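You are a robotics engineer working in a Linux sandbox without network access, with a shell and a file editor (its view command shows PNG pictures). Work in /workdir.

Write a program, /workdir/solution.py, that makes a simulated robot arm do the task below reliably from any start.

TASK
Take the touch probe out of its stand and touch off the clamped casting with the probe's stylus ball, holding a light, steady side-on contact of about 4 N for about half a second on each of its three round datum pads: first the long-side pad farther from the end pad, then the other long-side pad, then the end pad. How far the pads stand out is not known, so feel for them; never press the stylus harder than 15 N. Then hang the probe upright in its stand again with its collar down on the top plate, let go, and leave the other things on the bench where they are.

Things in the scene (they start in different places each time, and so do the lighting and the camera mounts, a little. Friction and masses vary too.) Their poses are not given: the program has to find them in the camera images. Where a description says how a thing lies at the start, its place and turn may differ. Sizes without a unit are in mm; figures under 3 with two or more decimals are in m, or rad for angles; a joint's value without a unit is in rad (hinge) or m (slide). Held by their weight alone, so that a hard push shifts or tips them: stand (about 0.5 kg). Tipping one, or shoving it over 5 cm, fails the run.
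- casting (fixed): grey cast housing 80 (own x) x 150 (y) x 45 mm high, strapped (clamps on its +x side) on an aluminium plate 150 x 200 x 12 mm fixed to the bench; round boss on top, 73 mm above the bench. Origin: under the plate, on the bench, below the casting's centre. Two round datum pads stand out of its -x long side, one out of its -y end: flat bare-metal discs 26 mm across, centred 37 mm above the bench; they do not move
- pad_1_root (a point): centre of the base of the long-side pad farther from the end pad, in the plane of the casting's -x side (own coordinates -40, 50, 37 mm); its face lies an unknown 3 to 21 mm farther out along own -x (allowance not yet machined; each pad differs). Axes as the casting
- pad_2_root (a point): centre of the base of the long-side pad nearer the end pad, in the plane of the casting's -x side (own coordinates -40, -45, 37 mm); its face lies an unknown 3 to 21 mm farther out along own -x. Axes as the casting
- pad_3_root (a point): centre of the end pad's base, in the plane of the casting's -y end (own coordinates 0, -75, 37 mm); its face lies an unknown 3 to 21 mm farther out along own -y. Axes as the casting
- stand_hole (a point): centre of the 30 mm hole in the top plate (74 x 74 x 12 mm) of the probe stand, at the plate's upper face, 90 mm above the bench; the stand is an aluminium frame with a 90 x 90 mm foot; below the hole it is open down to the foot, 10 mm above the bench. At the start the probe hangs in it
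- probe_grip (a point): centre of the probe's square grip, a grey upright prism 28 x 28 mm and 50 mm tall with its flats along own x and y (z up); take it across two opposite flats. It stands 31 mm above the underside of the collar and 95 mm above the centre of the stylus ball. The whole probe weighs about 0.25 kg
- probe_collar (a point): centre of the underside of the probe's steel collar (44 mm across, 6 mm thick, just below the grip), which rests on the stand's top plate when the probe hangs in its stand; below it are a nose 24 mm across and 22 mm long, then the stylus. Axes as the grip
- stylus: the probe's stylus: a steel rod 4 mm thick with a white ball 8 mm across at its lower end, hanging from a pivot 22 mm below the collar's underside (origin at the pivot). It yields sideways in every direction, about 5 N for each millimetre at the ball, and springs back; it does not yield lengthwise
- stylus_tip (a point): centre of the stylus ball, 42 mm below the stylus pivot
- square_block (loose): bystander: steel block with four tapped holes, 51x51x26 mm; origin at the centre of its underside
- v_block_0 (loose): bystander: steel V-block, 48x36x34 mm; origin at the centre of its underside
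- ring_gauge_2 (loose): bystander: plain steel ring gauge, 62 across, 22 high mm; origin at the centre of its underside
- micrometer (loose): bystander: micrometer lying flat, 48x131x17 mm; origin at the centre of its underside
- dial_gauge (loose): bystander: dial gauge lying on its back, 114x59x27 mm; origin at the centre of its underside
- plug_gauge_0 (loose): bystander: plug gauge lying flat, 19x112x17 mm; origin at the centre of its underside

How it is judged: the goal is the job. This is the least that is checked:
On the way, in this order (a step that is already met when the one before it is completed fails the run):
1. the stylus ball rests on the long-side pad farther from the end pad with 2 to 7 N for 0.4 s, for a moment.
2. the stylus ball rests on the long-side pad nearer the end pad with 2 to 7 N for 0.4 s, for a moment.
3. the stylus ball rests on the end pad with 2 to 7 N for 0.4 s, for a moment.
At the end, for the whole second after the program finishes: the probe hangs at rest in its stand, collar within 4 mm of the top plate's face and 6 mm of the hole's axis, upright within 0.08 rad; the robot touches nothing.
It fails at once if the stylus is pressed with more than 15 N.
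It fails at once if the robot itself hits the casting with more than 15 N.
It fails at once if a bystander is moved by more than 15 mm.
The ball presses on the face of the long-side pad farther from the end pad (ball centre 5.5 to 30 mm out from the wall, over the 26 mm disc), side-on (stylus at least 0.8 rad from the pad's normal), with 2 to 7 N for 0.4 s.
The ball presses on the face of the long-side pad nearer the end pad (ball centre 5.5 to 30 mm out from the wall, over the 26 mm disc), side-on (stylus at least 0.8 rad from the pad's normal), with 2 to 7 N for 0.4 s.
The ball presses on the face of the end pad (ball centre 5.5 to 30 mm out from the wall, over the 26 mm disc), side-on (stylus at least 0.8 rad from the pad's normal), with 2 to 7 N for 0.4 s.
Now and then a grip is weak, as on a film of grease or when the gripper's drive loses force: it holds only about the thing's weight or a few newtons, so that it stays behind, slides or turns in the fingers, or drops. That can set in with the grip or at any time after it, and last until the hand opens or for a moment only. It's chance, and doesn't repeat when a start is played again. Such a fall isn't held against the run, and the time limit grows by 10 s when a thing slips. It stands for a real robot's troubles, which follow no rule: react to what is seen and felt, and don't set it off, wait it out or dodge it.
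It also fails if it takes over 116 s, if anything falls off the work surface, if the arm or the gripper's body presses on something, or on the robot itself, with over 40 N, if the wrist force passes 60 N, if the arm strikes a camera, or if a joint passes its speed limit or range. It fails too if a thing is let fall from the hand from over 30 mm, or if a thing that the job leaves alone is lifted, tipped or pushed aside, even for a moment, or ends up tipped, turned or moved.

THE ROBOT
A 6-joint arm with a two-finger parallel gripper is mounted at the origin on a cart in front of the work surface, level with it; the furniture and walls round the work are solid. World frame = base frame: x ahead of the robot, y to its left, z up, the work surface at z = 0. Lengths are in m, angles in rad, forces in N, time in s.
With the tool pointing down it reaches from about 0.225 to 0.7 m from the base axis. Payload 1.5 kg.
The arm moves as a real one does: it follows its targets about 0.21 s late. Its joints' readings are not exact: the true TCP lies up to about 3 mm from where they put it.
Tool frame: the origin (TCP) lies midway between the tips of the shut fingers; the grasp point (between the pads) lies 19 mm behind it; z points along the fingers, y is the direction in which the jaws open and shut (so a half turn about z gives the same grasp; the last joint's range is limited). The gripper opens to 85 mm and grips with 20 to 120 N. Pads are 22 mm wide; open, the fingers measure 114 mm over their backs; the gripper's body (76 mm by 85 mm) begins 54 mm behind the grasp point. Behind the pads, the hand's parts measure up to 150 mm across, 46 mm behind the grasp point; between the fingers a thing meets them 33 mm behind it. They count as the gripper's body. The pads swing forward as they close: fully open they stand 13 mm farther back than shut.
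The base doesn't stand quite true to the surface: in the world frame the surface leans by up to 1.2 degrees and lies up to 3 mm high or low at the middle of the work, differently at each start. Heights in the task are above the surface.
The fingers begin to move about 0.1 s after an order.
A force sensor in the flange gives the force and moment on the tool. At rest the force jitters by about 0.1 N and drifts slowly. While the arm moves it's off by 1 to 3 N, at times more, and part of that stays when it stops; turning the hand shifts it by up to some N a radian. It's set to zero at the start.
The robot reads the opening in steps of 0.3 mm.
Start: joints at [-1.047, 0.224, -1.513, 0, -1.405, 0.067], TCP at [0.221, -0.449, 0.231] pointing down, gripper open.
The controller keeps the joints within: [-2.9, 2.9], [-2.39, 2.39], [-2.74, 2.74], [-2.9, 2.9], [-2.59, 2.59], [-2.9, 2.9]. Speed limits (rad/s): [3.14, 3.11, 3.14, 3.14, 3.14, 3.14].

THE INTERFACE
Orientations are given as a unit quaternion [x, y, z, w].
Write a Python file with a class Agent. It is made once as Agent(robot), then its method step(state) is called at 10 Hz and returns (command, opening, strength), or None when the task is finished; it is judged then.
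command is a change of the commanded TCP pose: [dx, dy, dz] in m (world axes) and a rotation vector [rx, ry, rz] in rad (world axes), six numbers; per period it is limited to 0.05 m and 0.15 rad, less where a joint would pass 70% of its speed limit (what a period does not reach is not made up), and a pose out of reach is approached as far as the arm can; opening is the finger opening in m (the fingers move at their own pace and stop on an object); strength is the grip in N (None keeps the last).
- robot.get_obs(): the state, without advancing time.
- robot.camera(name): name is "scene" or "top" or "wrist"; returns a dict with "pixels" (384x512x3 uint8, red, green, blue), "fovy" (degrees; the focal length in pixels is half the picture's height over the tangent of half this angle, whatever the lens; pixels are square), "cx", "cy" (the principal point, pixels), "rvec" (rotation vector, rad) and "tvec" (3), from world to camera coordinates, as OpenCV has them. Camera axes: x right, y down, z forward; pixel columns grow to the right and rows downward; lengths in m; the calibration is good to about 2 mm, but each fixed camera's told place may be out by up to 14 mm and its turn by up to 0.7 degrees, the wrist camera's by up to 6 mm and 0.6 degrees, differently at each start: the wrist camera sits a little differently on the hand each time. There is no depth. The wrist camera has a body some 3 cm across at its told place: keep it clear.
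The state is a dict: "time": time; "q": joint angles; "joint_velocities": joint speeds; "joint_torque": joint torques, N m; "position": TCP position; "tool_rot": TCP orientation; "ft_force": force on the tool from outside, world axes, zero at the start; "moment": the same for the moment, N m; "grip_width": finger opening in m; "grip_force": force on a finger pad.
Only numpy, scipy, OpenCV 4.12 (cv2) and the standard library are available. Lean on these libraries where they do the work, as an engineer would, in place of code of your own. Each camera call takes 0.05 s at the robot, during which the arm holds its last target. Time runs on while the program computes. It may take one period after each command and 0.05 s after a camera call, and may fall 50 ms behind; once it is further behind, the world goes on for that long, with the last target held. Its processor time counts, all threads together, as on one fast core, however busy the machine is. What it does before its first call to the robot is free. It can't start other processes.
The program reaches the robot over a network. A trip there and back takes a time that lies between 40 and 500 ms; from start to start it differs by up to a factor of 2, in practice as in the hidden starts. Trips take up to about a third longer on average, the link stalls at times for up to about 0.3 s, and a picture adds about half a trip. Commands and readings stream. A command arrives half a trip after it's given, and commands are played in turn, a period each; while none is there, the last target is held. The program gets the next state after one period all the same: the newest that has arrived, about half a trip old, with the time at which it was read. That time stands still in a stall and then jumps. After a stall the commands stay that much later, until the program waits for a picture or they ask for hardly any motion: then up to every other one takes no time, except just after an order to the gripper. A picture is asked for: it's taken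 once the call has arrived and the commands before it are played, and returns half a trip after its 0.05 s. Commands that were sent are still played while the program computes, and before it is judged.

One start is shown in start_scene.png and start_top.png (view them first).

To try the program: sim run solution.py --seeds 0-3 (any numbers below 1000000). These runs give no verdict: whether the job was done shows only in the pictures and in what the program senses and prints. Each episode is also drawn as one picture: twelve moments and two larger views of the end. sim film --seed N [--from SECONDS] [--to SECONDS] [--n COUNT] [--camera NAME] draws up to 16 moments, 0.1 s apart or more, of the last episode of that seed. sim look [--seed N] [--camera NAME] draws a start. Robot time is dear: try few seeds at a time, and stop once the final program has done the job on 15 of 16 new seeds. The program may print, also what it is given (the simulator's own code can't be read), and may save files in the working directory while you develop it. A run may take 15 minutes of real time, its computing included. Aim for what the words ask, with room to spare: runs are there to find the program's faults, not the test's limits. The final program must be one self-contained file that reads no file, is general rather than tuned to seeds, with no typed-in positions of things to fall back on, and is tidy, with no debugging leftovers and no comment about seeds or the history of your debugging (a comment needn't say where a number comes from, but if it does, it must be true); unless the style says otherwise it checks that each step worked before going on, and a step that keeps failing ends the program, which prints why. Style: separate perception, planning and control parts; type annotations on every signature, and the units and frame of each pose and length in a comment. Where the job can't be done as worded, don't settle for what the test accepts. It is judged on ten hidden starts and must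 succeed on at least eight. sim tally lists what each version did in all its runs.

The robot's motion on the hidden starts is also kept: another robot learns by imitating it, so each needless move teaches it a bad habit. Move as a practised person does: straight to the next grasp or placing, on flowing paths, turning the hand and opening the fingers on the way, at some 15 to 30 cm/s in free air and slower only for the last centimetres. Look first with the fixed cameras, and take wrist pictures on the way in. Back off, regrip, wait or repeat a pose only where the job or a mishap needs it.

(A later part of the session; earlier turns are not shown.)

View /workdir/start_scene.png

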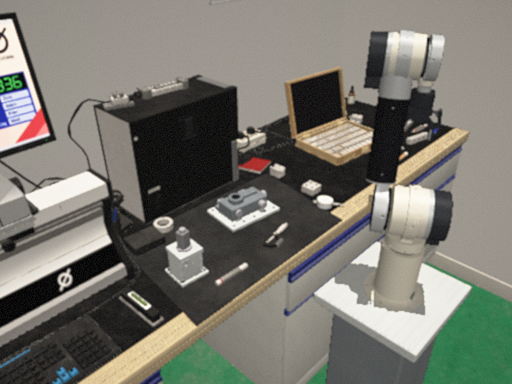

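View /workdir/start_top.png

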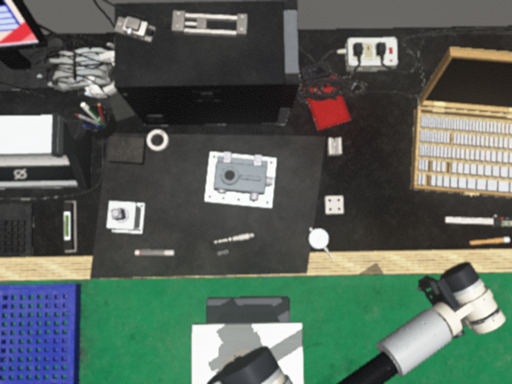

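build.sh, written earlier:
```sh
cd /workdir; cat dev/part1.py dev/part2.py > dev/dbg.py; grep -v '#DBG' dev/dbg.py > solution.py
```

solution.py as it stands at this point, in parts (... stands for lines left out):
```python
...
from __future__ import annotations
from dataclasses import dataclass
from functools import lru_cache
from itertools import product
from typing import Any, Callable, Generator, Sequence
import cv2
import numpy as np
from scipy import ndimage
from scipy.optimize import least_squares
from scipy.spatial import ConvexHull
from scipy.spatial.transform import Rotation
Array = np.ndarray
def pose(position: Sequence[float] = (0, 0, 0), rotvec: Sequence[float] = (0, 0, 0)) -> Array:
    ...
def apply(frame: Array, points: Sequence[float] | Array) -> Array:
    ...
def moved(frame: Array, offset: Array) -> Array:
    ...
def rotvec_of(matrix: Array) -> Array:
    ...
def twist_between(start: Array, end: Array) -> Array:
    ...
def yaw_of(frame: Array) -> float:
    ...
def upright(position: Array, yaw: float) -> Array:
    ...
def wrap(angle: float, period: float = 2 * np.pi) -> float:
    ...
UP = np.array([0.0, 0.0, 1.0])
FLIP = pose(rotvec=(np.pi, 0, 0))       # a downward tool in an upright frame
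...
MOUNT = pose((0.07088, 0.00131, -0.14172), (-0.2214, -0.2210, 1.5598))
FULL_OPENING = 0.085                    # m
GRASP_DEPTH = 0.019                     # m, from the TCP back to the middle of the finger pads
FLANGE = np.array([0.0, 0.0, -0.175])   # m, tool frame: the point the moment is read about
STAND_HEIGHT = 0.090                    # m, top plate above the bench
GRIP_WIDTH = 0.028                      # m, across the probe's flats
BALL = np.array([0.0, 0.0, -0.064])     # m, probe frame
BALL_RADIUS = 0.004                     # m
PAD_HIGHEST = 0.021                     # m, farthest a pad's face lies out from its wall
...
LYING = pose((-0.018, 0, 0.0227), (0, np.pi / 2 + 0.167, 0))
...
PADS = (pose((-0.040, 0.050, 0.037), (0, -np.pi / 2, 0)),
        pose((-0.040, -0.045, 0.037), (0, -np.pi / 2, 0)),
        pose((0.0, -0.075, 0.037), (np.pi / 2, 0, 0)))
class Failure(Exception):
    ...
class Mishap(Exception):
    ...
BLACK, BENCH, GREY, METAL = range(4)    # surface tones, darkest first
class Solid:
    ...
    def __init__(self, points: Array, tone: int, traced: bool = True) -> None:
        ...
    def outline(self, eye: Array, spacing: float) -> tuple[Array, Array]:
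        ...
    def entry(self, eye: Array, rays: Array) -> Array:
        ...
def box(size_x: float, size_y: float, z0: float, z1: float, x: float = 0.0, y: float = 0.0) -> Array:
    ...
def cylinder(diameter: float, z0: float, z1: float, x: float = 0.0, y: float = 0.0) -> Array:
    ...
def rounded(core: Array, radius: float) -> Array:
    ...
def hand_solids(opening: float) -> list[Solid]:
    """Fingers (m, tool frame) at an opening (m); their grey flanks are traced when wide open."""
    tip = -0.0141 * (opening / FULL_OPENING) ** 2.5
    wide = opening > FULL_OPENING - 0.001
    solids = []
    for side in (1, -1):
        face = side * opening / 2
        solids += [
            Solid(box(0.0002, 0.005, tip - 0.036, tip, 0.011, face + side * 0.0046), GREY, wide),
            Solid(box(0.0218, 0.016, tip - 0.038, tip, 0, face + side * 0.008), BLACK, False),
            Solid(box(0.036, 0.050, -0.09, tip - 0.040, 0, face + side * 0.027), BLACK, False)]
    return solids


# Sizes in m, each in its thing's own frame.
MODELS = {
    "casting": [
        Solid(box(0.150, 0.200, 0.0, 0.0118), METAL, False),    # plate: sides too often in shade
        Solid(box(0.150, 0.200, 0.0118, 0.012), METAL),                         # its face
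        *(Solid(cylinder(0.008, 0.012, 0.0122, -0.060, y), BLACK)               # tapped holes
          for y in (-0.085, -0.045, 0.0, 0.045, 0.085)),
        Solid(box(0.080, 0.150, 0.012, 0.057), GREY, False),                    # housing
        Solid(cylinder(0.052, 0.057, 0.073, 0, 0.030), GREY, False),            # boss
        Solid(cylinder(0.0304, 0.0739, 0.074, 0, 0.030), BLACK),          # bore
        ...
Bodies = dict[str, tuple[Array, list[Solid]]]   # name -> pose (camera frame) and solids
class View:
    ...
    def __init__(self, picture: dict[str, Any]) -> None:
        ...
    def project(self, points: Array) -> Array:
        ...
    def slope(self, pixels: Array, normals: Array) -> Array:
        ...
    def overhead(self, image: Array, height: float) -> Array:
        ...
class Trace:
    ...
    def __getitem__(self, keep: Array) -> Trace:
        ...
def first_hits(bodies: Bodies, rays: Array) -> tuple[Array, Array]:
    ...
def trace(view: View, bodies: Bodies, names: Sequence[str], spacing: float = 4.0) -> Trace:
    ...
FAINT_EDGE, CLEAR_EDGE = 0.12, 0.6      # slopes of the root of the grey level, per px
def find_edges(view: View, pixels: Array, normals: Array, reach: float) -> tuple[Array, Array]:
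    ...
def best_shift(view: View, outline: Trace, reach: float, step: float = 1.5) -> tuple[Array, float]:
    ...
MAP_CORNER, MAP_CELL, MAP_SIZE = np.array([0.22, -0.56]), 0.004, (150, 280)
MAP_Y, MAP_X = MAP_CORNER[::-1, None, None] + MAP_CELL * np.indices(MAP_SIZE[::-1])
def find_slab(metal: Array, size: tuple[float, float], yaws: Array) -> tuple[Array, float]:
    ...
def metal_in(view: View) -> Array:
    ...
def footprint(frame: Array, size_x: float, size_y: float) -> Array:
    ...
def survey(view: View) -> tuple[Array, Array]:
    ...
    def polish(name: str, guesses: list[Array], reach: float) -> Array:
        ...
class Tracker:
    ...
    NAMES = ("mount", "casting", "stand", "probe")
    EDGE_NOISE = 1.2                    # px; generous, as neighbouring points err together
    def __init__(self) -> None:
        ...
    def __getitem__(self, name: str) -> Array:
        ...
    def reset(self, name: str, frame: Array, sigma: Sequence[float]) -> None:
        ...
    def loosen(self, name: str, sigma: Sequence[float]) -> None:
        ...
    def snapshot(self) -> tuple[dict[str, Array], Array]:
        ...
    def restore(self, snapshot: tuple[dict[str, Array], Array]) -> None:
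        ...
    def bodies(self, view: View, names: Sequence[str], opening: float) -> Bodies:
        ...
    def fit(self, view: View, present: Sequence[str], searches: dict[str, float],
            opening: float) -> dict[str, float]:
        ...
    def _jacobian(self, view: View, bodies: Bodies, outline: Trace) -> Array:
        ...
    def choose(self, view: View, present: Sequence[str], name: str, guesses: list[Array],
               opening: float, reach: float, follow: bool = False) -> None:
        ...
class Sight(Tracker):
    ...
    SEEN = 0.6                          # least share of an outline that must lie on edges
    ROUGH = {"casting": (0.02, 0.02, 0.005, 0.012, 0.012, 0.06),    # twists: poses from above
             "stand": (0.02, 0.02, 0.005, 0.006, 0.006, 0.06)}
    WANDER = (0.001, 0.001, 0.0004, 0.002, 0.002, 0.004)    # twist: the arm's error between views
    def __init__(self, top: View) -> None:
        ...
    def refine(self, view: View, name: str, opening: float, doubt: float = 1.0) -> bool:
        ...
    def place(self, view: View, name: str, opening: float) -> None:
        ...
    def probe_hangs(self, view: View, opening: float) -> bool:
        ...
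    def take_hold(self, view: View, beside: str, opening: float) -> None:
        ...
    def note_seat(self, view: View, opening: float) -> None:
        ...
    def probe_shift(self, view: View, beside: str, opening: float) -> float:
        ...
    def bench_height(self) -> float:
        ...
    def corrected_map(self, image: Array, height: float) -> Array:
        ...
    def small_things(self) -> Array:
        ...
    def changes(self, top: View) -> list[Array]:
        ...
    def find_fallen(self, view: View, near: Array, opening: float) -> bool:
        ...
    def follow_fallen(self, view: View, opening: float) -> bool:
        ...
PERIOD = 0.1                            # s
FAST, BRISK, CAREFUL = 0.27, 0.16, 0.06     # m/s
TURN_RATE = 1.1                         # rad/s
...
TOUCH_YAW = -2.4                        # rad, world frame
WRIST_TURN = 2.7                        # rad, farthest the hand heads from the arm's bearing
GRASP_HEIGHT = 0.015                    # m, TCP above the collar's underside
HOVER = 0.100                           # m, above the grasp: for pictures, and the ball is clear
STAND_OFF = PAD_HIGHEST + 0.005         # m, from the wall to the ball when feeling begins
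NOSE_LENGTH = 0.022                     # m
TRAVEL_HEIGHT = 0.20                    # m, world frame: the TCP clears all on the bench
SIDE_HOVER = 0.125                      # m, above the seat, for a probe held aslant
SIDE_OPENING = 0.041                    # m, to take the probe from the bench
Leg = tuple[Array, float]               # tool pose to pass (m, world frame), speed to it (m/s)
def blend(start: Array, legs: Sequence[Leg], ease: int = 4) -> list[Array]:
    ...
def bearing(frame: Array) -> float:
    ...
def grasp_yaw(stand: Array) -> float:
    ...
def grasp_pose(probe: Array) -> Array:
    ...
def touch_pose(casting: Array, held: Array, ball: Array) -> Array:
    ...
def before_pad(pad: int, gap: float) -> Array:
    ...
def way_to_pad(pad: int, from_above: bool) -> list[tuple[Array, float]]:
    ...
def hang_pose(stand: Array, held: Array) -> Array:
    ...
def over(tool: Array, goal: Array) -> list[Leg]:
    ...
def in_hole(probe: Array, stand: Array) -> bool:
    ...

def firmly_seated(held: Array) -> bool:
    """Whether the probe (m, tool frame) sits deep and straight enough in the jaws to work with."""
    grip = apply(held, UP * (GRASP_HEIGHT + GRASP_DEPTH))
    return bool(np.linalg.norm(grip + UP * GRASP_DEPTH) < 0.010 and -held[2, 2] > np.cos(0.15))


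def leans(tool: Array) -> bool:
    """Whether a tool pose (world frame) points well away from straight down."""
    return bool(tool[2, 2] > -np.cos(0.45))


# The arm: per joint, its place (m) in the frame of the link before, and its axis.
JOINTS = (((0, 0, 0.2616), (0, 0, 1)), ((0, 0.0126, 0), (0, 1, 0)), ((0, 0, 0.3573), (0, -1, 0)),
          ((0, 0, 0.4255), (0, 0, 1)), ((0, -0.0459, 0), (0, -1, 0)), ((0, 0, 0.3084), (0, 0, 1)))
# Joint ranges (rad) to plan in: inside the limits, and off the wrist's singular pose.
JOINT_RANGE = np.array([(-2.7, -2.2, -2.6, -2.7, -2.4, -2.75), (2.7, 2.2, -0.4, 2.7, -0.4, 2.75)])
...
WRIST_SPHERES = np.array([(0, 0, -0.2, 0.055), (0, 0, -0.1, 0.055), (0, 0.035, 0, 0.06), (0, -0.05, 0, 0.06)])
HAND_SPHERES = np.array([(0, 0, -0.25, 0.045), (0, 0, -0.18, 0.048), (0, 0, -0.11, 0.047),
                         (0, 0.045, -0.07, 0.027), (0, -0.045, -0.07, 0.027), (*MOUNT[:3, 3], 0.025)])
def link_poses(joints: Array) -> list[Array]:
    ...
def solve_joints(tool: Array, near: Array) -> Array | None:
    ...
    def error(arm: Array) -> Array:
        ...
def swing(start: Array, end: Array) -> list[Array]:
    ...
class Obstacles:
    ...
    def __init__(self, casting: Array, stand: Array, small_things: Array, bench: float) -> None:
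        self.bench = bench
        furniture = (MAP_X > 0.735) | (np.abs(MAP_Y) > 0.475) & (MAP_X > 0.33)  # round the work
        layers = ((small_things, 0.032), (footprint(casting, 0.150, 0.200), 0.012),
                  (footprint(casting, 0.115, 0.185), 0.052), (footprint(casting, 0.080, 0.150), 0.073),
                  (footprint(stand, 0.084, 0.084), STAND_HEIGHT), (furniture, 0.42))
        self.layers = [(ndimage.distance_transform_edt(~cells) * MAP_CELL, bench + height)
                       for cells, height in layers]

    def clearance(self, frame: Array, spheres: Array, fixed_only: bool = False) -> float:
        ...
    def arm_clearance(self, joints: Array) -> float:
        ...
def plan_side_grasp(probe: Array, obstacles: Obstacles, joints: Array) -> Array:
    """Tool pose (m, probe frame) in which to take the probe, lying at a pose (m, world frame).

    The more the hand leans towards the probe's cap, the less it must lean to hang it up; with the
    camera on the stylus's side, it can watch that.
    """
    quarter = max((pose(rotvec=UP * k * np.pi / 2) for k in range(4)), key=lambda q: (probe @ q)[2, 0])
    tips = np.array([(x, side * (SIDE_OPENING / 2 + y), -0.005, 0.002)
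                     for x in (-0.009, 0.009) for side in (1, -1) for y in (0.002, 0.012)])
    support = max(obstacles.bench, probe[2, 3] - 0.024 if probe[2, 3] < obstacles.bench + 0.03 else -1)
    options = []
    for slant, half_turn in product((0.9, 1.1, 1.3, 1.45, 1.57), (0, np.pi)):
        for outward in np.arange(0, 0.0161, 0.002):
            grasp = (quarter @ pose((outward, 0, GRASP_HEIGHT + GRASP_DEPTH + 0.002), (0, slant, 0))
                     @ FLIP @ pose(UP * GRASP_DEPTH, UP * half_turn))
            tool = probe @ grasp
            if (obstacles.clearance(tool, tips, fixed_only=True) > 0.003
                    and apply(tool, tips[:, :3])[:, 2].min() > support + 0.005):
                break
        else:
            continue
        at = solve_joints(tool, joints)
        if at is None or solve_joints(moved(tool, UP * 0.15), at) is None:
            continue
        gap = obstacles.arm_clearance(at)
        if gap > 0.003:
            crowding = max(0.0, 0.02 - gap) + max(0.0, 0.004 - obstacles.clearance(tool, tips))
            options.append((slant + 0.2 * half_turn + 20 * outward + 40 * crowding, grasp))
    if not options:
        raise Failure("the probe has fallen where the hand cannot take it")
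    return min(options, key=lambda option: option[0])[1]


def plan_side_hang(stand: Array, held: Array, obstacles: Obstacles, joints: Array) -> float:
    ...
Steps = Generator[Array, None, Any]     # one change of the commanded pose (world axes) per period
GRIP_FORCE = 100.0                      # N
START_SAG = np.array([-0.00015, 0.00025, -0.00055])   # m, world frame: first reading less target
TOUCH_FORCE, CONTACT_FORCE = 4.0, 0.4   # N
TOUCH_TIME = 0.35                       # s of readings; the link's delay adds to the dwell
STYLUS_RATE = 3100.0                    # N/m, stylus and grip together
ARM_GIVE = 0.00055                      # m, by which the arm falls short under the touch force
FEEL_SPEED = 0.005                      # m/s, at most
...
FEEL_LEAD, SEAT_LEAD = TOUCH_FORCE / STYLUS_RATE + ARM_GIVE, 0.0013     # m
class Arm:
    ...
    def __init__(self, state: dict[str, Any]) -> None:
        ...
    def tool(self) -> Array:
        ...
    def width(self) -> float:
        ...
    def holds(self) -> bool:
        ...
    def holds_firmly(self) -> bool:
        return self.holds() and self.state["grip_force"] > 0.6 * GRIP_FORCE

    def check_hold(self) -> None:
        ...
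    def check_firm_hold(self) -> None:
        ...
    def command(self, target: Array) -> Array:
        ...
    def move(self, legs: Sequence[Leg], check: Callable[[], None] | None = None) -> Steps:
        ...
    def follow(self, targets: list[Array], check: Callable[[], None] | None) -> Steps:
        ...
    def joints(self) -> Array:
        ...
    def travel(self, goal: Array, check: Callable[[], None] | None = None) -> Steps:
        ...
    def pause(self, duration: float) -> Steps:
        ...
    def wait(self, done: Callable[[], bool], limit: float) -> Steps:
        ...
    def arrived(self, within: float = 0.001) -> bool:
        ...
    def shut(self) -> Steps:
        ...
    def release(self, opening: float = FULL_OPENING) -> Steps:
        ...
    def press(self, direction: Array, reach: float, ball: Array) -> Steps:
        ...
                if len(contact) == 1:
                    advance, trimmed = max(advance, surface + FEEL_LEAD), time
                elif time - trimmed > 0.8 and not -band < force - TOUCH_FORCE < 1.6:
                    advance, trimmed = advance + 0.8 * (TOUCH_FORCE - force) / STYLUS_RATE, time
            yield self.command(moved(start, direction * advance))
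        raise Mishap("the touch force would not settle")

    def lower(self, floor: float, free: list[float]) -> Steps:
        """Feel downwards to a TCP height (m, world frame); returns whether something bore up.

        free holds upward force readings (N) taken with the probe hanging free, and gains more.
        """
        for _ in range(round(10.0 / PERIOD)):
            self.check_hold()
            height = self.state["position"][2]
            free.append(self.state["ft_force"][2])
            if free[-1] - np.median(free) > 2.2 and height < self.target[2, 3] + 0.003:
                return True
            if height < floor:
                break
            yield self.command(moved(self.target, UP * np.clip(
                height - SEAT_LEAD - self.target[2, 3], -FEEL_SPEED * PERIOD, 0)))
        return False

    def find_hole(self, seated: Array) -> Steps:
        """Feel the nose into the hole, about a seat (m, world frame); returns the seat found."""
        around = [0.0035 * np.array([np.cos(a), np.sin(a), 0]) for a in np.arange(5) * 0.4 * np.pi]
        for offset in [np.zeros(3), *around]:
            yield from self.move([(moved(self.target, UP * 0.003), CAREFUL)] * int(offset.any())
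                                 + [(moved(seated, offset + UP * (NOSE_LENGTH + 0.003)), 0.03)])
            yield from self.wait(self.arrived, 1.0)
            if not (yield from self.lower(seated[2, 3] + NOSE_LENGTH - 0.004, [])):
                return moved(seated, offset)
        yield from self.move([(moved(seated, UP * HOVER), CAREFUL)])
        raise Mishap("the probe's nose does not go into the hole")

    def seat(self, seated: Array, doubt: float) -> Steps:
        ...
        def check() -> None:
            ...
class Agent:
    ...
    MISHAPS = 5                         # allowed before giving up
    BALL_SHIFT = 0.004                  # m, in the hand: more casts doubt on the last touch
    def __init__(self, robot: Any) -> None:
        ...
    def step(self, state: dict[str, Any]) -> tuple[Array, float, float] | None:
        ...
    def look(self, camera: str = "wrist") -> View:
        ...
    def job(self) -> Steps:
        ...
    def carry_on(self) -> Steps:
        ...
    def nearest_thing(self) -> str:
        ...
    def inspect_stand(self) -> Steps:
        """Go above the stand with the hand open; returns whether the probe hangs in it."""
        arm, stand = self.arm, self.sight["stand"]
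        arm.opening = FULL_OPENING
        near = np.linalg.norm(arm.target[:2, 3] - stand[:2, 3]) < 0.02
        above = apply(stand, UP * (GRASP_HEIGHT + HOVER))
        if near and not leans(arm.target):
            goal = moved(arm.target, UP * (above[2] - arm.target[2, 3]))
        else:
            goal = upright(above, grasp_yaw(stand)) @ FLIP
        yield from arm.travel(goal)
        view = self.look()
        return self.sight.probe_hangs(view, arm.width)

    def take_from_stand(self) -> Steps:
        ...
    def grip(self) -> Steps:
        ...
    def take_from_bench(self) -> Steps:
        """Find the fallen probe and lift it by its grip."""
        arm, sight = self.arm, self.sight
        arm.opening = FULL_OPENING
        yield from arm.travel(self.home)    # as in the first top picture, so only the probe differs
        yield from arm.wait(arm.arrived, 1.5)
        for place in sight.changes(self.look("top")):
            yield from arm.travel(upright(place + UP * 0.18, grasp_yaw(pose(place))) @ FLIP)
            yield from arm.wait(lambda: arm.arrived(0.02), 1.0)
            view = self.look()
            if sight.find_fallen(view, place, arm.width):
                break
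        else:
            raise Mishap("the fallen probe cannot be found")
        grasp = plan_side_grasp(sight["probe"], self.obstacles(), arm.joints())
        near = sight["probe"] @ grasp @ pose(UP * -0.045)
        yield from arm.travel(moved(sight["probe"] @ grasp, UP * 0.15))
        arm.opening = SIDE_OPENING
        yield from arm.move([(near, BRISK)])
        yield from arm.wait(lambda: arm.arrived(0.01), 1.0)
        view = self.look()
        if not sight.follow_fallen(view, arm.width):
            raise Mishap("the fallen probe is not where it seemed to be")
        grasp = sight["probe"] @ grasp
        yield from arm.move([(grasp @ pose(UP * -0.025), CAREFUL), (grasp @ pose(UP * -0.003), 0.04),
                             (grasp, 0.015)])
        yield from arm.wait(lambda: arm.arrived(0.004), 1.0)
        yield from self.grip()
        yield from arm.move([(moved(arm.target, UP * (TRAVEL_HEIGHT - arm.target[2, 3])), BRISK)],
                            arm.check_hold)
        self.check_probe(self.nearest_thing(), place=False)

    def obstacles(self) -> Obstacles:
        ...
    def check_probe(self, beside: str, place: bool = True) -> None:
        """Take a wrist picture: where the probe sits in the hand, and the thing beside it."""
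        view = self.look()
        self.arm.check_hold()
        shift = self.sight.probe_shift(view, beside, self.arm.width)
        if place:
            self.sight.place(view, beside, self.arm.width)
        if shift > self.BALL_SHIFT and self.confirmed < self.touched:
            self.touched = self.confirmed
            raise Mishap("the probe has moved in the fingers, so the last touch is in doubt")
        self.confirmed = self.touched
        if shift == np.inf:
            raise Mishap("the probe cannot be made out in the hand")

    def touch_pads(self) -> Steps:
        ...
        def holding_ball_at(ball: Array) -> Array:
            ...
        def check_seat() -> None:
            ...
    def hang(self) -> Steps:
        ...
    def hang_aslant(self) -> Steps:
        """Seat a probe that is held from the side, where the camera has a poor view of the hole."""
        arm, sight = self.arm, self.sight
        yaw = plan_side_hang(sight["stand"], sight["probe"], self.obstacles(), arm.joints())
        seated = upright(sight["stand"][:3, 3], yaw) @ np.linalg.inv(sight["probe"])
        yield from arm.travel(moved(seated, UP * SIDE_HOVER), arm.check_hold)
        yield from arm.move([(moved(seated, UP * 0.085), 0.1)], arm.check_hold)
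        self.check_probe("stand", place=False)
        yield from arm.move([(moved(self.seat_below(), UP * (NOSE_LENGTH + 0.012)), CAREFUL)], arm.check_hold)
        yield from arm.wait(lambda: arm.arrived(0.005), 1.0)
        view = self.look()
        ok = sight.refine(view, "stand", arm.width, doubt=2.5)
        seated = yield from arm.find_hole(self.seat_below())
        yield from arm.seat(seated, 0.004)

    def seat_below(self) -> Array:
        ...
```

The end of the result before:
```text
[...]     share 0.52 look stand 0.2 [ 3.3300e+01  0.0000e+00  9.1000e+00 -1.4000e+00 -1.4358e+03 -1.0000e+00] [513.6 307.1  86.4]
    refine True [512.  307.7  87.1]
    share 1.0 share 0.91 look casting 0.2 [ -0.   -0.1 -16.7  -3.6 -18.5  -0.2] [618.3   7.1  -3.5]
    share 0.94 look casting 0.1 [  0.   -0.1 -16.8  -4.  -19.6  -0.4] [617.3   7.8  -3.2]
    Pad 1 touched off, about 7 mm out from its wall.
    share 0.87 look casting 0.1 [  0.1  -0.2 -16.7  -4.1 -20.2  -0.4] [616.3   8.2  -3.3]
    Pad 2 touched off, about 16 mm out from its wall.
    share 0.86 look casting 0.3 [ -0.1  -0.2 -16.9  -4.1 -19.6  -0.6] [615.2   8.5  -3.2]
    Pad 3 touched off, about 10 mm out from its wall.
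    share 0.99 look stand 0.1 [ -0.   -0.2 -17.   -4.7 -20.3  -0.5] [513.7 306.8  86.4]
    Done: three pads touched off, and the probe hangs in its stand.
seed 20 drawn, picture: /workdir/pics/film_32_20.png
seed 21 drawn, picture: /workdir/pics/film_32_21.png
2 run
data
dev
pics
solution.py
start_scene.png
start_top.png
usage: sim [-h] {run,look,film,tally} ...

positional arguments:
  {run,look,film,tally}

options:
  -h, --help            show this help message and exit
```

```bash
cd /workdir && python3 - <<'E'
import pickle,numpy as np
for sd in range(4,22):
    try: log,pics=pickle.load(open(f'data/L{sd}.pkl','rb'))
    except Exception as e: continue
    runs=[];cur=[]
    for s,t,tag,o in log:
        if o is not None and o[1]==0 and .024<s['grip_width']<.033: cur.append((s['time'],s['grip_force']))
        elif cur: runs.append(cur);cur=[]
    for r in runs:
        r=np.array(r);f=r[:,1]
        low=r[(f<92)]
        print(sd,'t%.1f-%.1f'%(r[0,0],r[-1,0]),'first',f[:4].round(),'med',np.median(f).round(),'low:',[(round(a-r[0,0],1),round(b)) for a,b in low[::max(1,len(low)//8)]],len(low))
E
```

```text
5 t6.9-8.0 first [28. 27. 27. 27.] med 27.0 low: [(np.float64(0.0), 28), (np.float64(0.1), 27), (np.float64(0.2), 27), (np.float64(0.3), 27), (np.float64(0.4), 27), (np.float64(0.5), 27), (np.float64(0.6), 26), (np.float64(0.7), 26), (np.float64(0.8), 20), (np.float64(0.9), 18), (np.float64(1.0), 26), (np.float64(1.1), 26)] 12
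6 t6.7-12.9 first [99. 99. 99. 99.] med 101.0 low: [(np.float64(1.6), 23)] 1
7 t4.7-109.1 first [99. 99. 99. 99.] med 99.0 low: [] 0
8 t6.7-33.0 first [99. 99. 99. 99.] med 99.0 low: [] 0
9 t6.8-38.6 first [96. 96. 96. 96.] med 97.0 low: [] 0
10 t6.4-29.7 first [99. 99. 99. 99.] med 99.0 low: [] 0
11 t6.7-43.6 first [99. 99. 99. 99.] med 99.0 low: [] 0
12 t4.7-9.7 first [99. 99. 99. 99.] med 99.0 low: [(np.float64(4.1), 46), (np.float64(4.2), 46), (np.float64(4.3), 46), (np.float64(4.4), 46), (np.float64(4.9), 46), (np.float64(5.0), 46)] 6
12 t10.2-10.5 first [0. 0. 0. 0.] med 0.0 low: [(np.float64(0.0), 0), (np.float64(0.1), 0), (np.float64(0.2), 0), (np.float64(0.3), 0)] 4
12 t23.0-45.3 first [99. 99. 99. 99.] med 103.0 low: [] 0
12 t51.7-80.9 first [99. 99. 99. 99.] med 98.0 low: [] 0
13 t4.8-30.9 first [99. 99. 99. 99.] med 99.0 low: [] 0
13 t31.4-31.7 first [0. 0. 0. 0.] med 0.0 low: [(np.float64(0.0), 0), (np.float64(0.1), 0), (np.float64(0.2), 0), (np.float64(0.3), 0)] 4
14 t4.8-29.4 first [99. 99. 99. 99.] med 100.0 low: [(np.float64(1.0), 22)] 1
14 t29.9-30.4 first [100.   0.   0.   0.] med 0.0 low: [(np.float64(0.1), 0), (np.float64(0.2), 0), (np.float64(0.3), 0), (np.float64(0.4), 0), (np.float64(0.5), 0)] 5
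15 t7.0-35.7 first [99. 99. 99. 99.] med 98.0 low: [] 0
15 t36.2-36.8 first [99. 99.  0.  0.] med 0.0 low: [(np.float64(0.2), 0), (np.float64(0.4), 0), (np.float64(0.4), 0), (np.float64(0.6), 0)] 4
15 t52.0-68.3 first [99. 99. 99. 99.] med 99.0 low: [] 0
16 t4.5-5.4 first [97. 58. 57. 57.] med 57.0 low: [(np.float64(0.1), 58), (np.float64(0.5), 57), (np.float64(0.6), 57), (np.float64(0.7), 57), (np.float64(0.8), 57), (np.float64(0.9), 57)] 6
16 t9.7-31.9 first [98. 98. 98. 98.] med 98.0 low: [] 0
17 t6.3-10.1 first [93. 72. 71. 71.] med 71.0 low: [(np.float64(0.1), 72), (np.float64(0.5), 71), (np.float64(0.9), 71), (np.float64(1.3), 71), (np.float64(1.7), 71), (np.float64(2.4), 71), (np.float64(2.8), 71), (np.float64(3.2), 71)] 32
17 t10.7-17.3 first [0. 0. 0. 0.] med 98.0 low: [(np.float64(0.0), 0), (np.float64(0.1), 0), (np.float64(0.2), 0), (np.float64(0.3), 0)] 4
17 t21.2-50.5 first [99. 99. 99. 99.] med 99.0 low: [] 0
18 t5.0-10.6 first [99. 99. 99. 99.] med 98.0 low: [] 0
18 t11.1-11.4 first [0. 0. 0. 0.] med 0.0 low: [(np.float64(0.0), 0), (np.float64(0.1), 0), (np.float64(0.2), 0), (np.float64(0.3), 0)] 4
18 t29.3-34.4 first [98. 98. 98. 98.] med 98.0 low: [] 0
19 t4.7-11.1 first [99. 99. 99. 99.] med 101.0 low: [(np.float64(1.8), 73)] 1
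19 t11.5-11.6 first [0. 0.] med 0.0 low: [(np.float64(0.0), 0), (np.float64(0.1), 0)] 2
19 t16.1-44.7 first [99. 99. 99. 99.] med 99.0 low: [] 0
20 t6.1-8.1 first [99. 99. 99. 99.] med 99.0 low: [] 0
20 t8.3-8.3 first [99.] med 99.0 low: [] 0
20 t28.3-45.0 first [16. 97. 97. 97.] med 98.0 low: [(np.float64(0.0), 16)] 1
20 t51.1-81.0 first [99. 99. 99. 99.] med 98.0 low: [] 0
21 t6.7-10.4 first [99. 99. 99. 99.] med 99.0 low: [(np.float64(0.4), 32)] 1
21 t10.6-10.7 first [99. 99.] med 99.0 low: [] 0
21 t27.2-49.3 first [ 10. 112. 112. 112.] med 99.0 low: [(np.float64(0.0), 10)] 1
21 t55.5-86.0 first [99. 99. 99. 99.] med 99.0 low: [] 0
```

```bash
cd /workdir && python3 - <<'E'
def sub(path, pairs):
    s=open(path).read()
    for a,b in pairs:
        assert s.count(a)==1,(s.count(a),a)
        s=s.replace(a,b)
    open(path,'w').write(s)
sub('dev/part2.py',[
('''    support = max(obstacles.bench, probe[2, 3] - 0.024 if probe[2, 3] < obstacles.bench + 0.03 else -1)
''','''    floor = obstacles.bench             # m, world frame
    if probe[2, 3] < floor + 0.03:      # lying flat, its collar tells the bench's height there
        floor = max(floor, probe[2, 3] - 0.024)
'''),
('min() > support + 0.005','min() > floor + 0.005'),
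('''    tips = np.array([(x, side * (SIDE_OPENING / 2 + y), -0.005, 0.002)
''','''    tips = np.array([(x, side * (SIDE_OPENING / 2 + y), -0.005, 0.002)     # spheres: m, tool frame
'''),
('> 0.6 * GRIP_FORCE','> 0.85 * GRIP_FORCE'),
('''def leans(tool: Array) -> bool:
    """Whether a tool pose (world frame) points well away from straight down."""
    return bool(tool[2, 2] > -np.cos(0.45))
''','''def leans(frame: Array) -> bool:
    """Whether the tool (world frame) or the held probe (tool frame) is far from its usual way up."""
    return bool(frame[2, 2] > -np.cos(0.45))
'''),
('''    def lower(self, floor: float, free: list[float]) -> Steps:
        """Feel downwards to a TCP height (m, world frame); returns whether something bore up.

        free holds upward force readings (N) taken with the probe hanging free, and gains more.
        """
        for _ in range(round(10.0 / PERIOD)):
            self.check_hold()
            height = self.state["position"][2]
            free.append(self.state["ft_force"][2])
            if free[-1] - np.median(free) > 2.2 and height < self.target[2, 3] + 0.003:
                return True
            if height < floor:
                break
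            yield self.command(moved(self.target, UP * np.clip(
                height - SEAT_LEAD - self.target[2, 3], -FEEL_SPEED * PERIOD, 0)))
        return False
''','''    def lower(self, floor: float, free: list[float], lead: float = SEAT_LEAD) -> Steps:
        """Feel downwards to a TCP height (m, world frame); returns whether something bore up.

        free holds upward force readings (N) taken out of contact, and gains more.
        The target keeps within lead (m) of the last reading.
        """
        for _ in range(round(10.0 / PERIOD)):
            if self.opening == 0:
                self.check_hold()
            height = self.state["position"][2]
            free.append(self.state["ft_force"][2])
            if free[-1] - np.median(free) > 2.2 and height < self.target[2, 3] + lead + 0.0017:
                return True
            if height < floor:
                break
            descent = self.target[2, 3] - max(height - lead, floor - 0.002)
            yield self.command(moved(self.target, -UP * np.clip(descent, 0, 0.4 * lead)))
        return False
'''),
('''        around = [0.0035 * np.array([np.cos(a), np.sin(a), 0]) for a in np.arange(5) * 0.4 * np.pi]
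        for offset in [np.zeros(3), *around]:
            yield from self.move([(moved(self.target, UP * 0.003), CAREFUL)] * int(offset.any())
                                 + [(moved(seated, offset + UP * (NOSE_LENGTH + 0.003)), 0.03)])
            yield from self.wait(self.arrived, 1.0)
            if not (yield from self.lower(seated[2, 3] + NOSE_LENGTH - 0.004, [])):
                return moved(seated, offset)
''','''        around = [0.0035 * np.array([np.cos(a), np.sin(a), 0]) for a in np.arange(5) * 0.4 * np.pi]
        for offset in [np.zeros(3), *around]:       # m, world frame
            yield from self.move([(moved(seated, offset + UP * (NOSE_LENGTH + 0.003)), 0.03)])
            yield from self.wait(self.arrived, 1.0)
            if not (yield from self.lower(seated[2, 3] + NOSE_LENGTH - 0.004, [])):
                return moved(seated, offset)
            yield from self.move([(moved(self.target, UP * 0.003), CAREFUL)])
'''),
('''        yield from arm.move([(grasp @ pose(UP * -0.025), CAREFUL), (grasp @ pose(UP * -0.003), 0.04),
                             (grasp, 0.015)])
        yield from arm.wait(lambda: arm.arrived(0.004), 1.0)
''','''        yield from arm.move([(moved(grasp, UP * 0.020), CAREFUL)])
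        yield from arm.wait(lambda: arm.arrived(0.004), 1.0)
        if (yield from arm.lower(grasp[2, 3] + 0.001, [], lead=0.0035)):    # a finger met something
            yield from arm.move([(moved(arm.tool, UP * 0.003), CAREFUL)])
'''),
('''        near = sight["probe"] @ grasp @ pose(UP * -0.045)
''','''        near = moved(sight["probe"] @ grasp @ pose(UP * -0.035), UP * 0.015)    # m, world frame
'''),
('''        if shift == np.inf:
''','''        # Held aslant, the probe is seen against the room, where its outline need not show.
        if shift == np.inf and not leans(self.sight["probe"]):
'''),
('''        ok = sight.refine(view, "stand", arm.width, doubt=2.5)
        print('refine',ok,(sight['stand'][:3,3]*1e3).round(1))  #DBG
''','''        sight.refine(view, "stand", arm.width, doubt=2.5)
        print('refine',(sight['stand'][:3,3]*1e3).round(1))  #DBG
'''),
('''        yield from arm.travel(goal)
        view = self.look()
''','''        yield from arm.travel(goal)
        yield from arm.pause(0.1)       # lets the arm slow down, for a sharp picture
        view = self.look()
'''),
('''        furniture = (MAP_X > 0.735) | (np.abs(MAP_Y) > 0.475) & (MAP_X > 0.33)  # round the work
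        layers = ((small_things, 0.032), (footprint(casting, 0.150, 0.200), 0.012),
                  (footprint(casting, 0.115, 0.185), 0.052), (footprint(casting, 0.080, 0.150), 0.073),
                  (footprint(stand, 0.084, 0.084), STAND_HEIGHT), (furniture, 0.42))
''','''        keep_out = (MAP_X > 0.735) | (np.abs(MAP_Y) > 0.475) & (MAP_X > 0.33)
        layers = ((small_things, 0.032),
                  (footprint(casting, 0.150, 0.200), 0.012),            # plate
                  (footprint(casting, 0.115, 0.185), 0.052),            # pads
                  (footprint(casting, 0.080, 0.150), 0.073),            # housing
                  (footprint(stand, 0.084, 0.084), STAND_HEIGHT),
                  (keep_out, 0.42))                                     # furniture round the work
'''),
])
sub('dev/part1.py',[('''BLACK),          # bore''','''BLACK),                # bore''')])
E
sh dev/build.sh; awk 'length>102{print FILENAME": "FNR": "length}' solution.py | wc -l;  awk 'length>102{print FNR": "$0}' solution.py; python3 -m pyflakes solution.py 2>&1 | head -3
python3 - <<'E'
import ast,re
src=open('/workdir/solution.py').read();t=ast.parse(src)
for n in ast.walk(t):
    if isinstance(n,ast.FunctionDef):
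        if n.returns is None or any(a.annotation is None for a in n.args.args if a.arg!='self'): print('unannotated',n.name)
        if len(re.findall(r'\b'+n.name+r'\b',src))<2: print('unused',n.name)
for w in set(re.findall(r'\b[A-Z][A-Z_]{2,}\b',src)):
    if len(re.findall(r'\b'+w+r'\b',src))<2: print('unused',w)
for n in t.body:
    if isinstance(n,(ast.Import,ast.ImportFrom)):
        for a in n.names:
            if len(re.findall(r'\b'+(a.asname or a.name)+r'\b',src))<2: print('unused import',a.name)
E
```

```text
11
287:             rows.append((np.full(len(seen), name), points, seen, inward, np.full(len(seen), solid.tone)))
425:         bodies = {name: ((tool if name == "probe" and self.held else world) @ self[name], MODELS[name])
582:                      for slide in np.arange(-0.004, 0.034, 0.004) for tilt in np.arange(-0.4, 0.41, 0.1)]
599:         return ndimage.shift(self.top.overhead(image, height), -self.top_error[::-1] / MAP_CELL, order=1)
629:         propped = [moved(flat, sight_line * rise) @ pose(rotvec=(swing, pitch, 0)) @ pose(rotvec=UP * roll)
761: WRIST_SPHERES = np.array([(0, 0, -0.2, 0.055), (0, 0, -0.1, 0.055), (0, 0.035, 0, 0.06), (0, -0.05, 0, 0.06)])
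817:                          np.maximum(centres[:, 2] - top, 0)) for distance, top in self.layers[fixed_only:]]
832:     quarter = max((pose(rotvec=UP * k * np.pi / 2) for k in range(4)), key=lambda q: (probe @ q)[2, 0])
872:         ball_gap = min(obstacles.clearance(link_poses(q)[-1] @ held, np.r_[BALL, 0][None]) for q in way)
962:             yield from self.move([(moved(self.target, UP * (TRAVEL_HEIGHT - self.target[2, 3])), BRISK)], check)
1324:         yield from arm.move([(moved(self.seat_below(), UP * (NOSE_LENGTH + 0.012)), CAREFUL)], arm.check_hold)
unused WARP_INVERSE_MAP
unused MAP
unused import annotations
```

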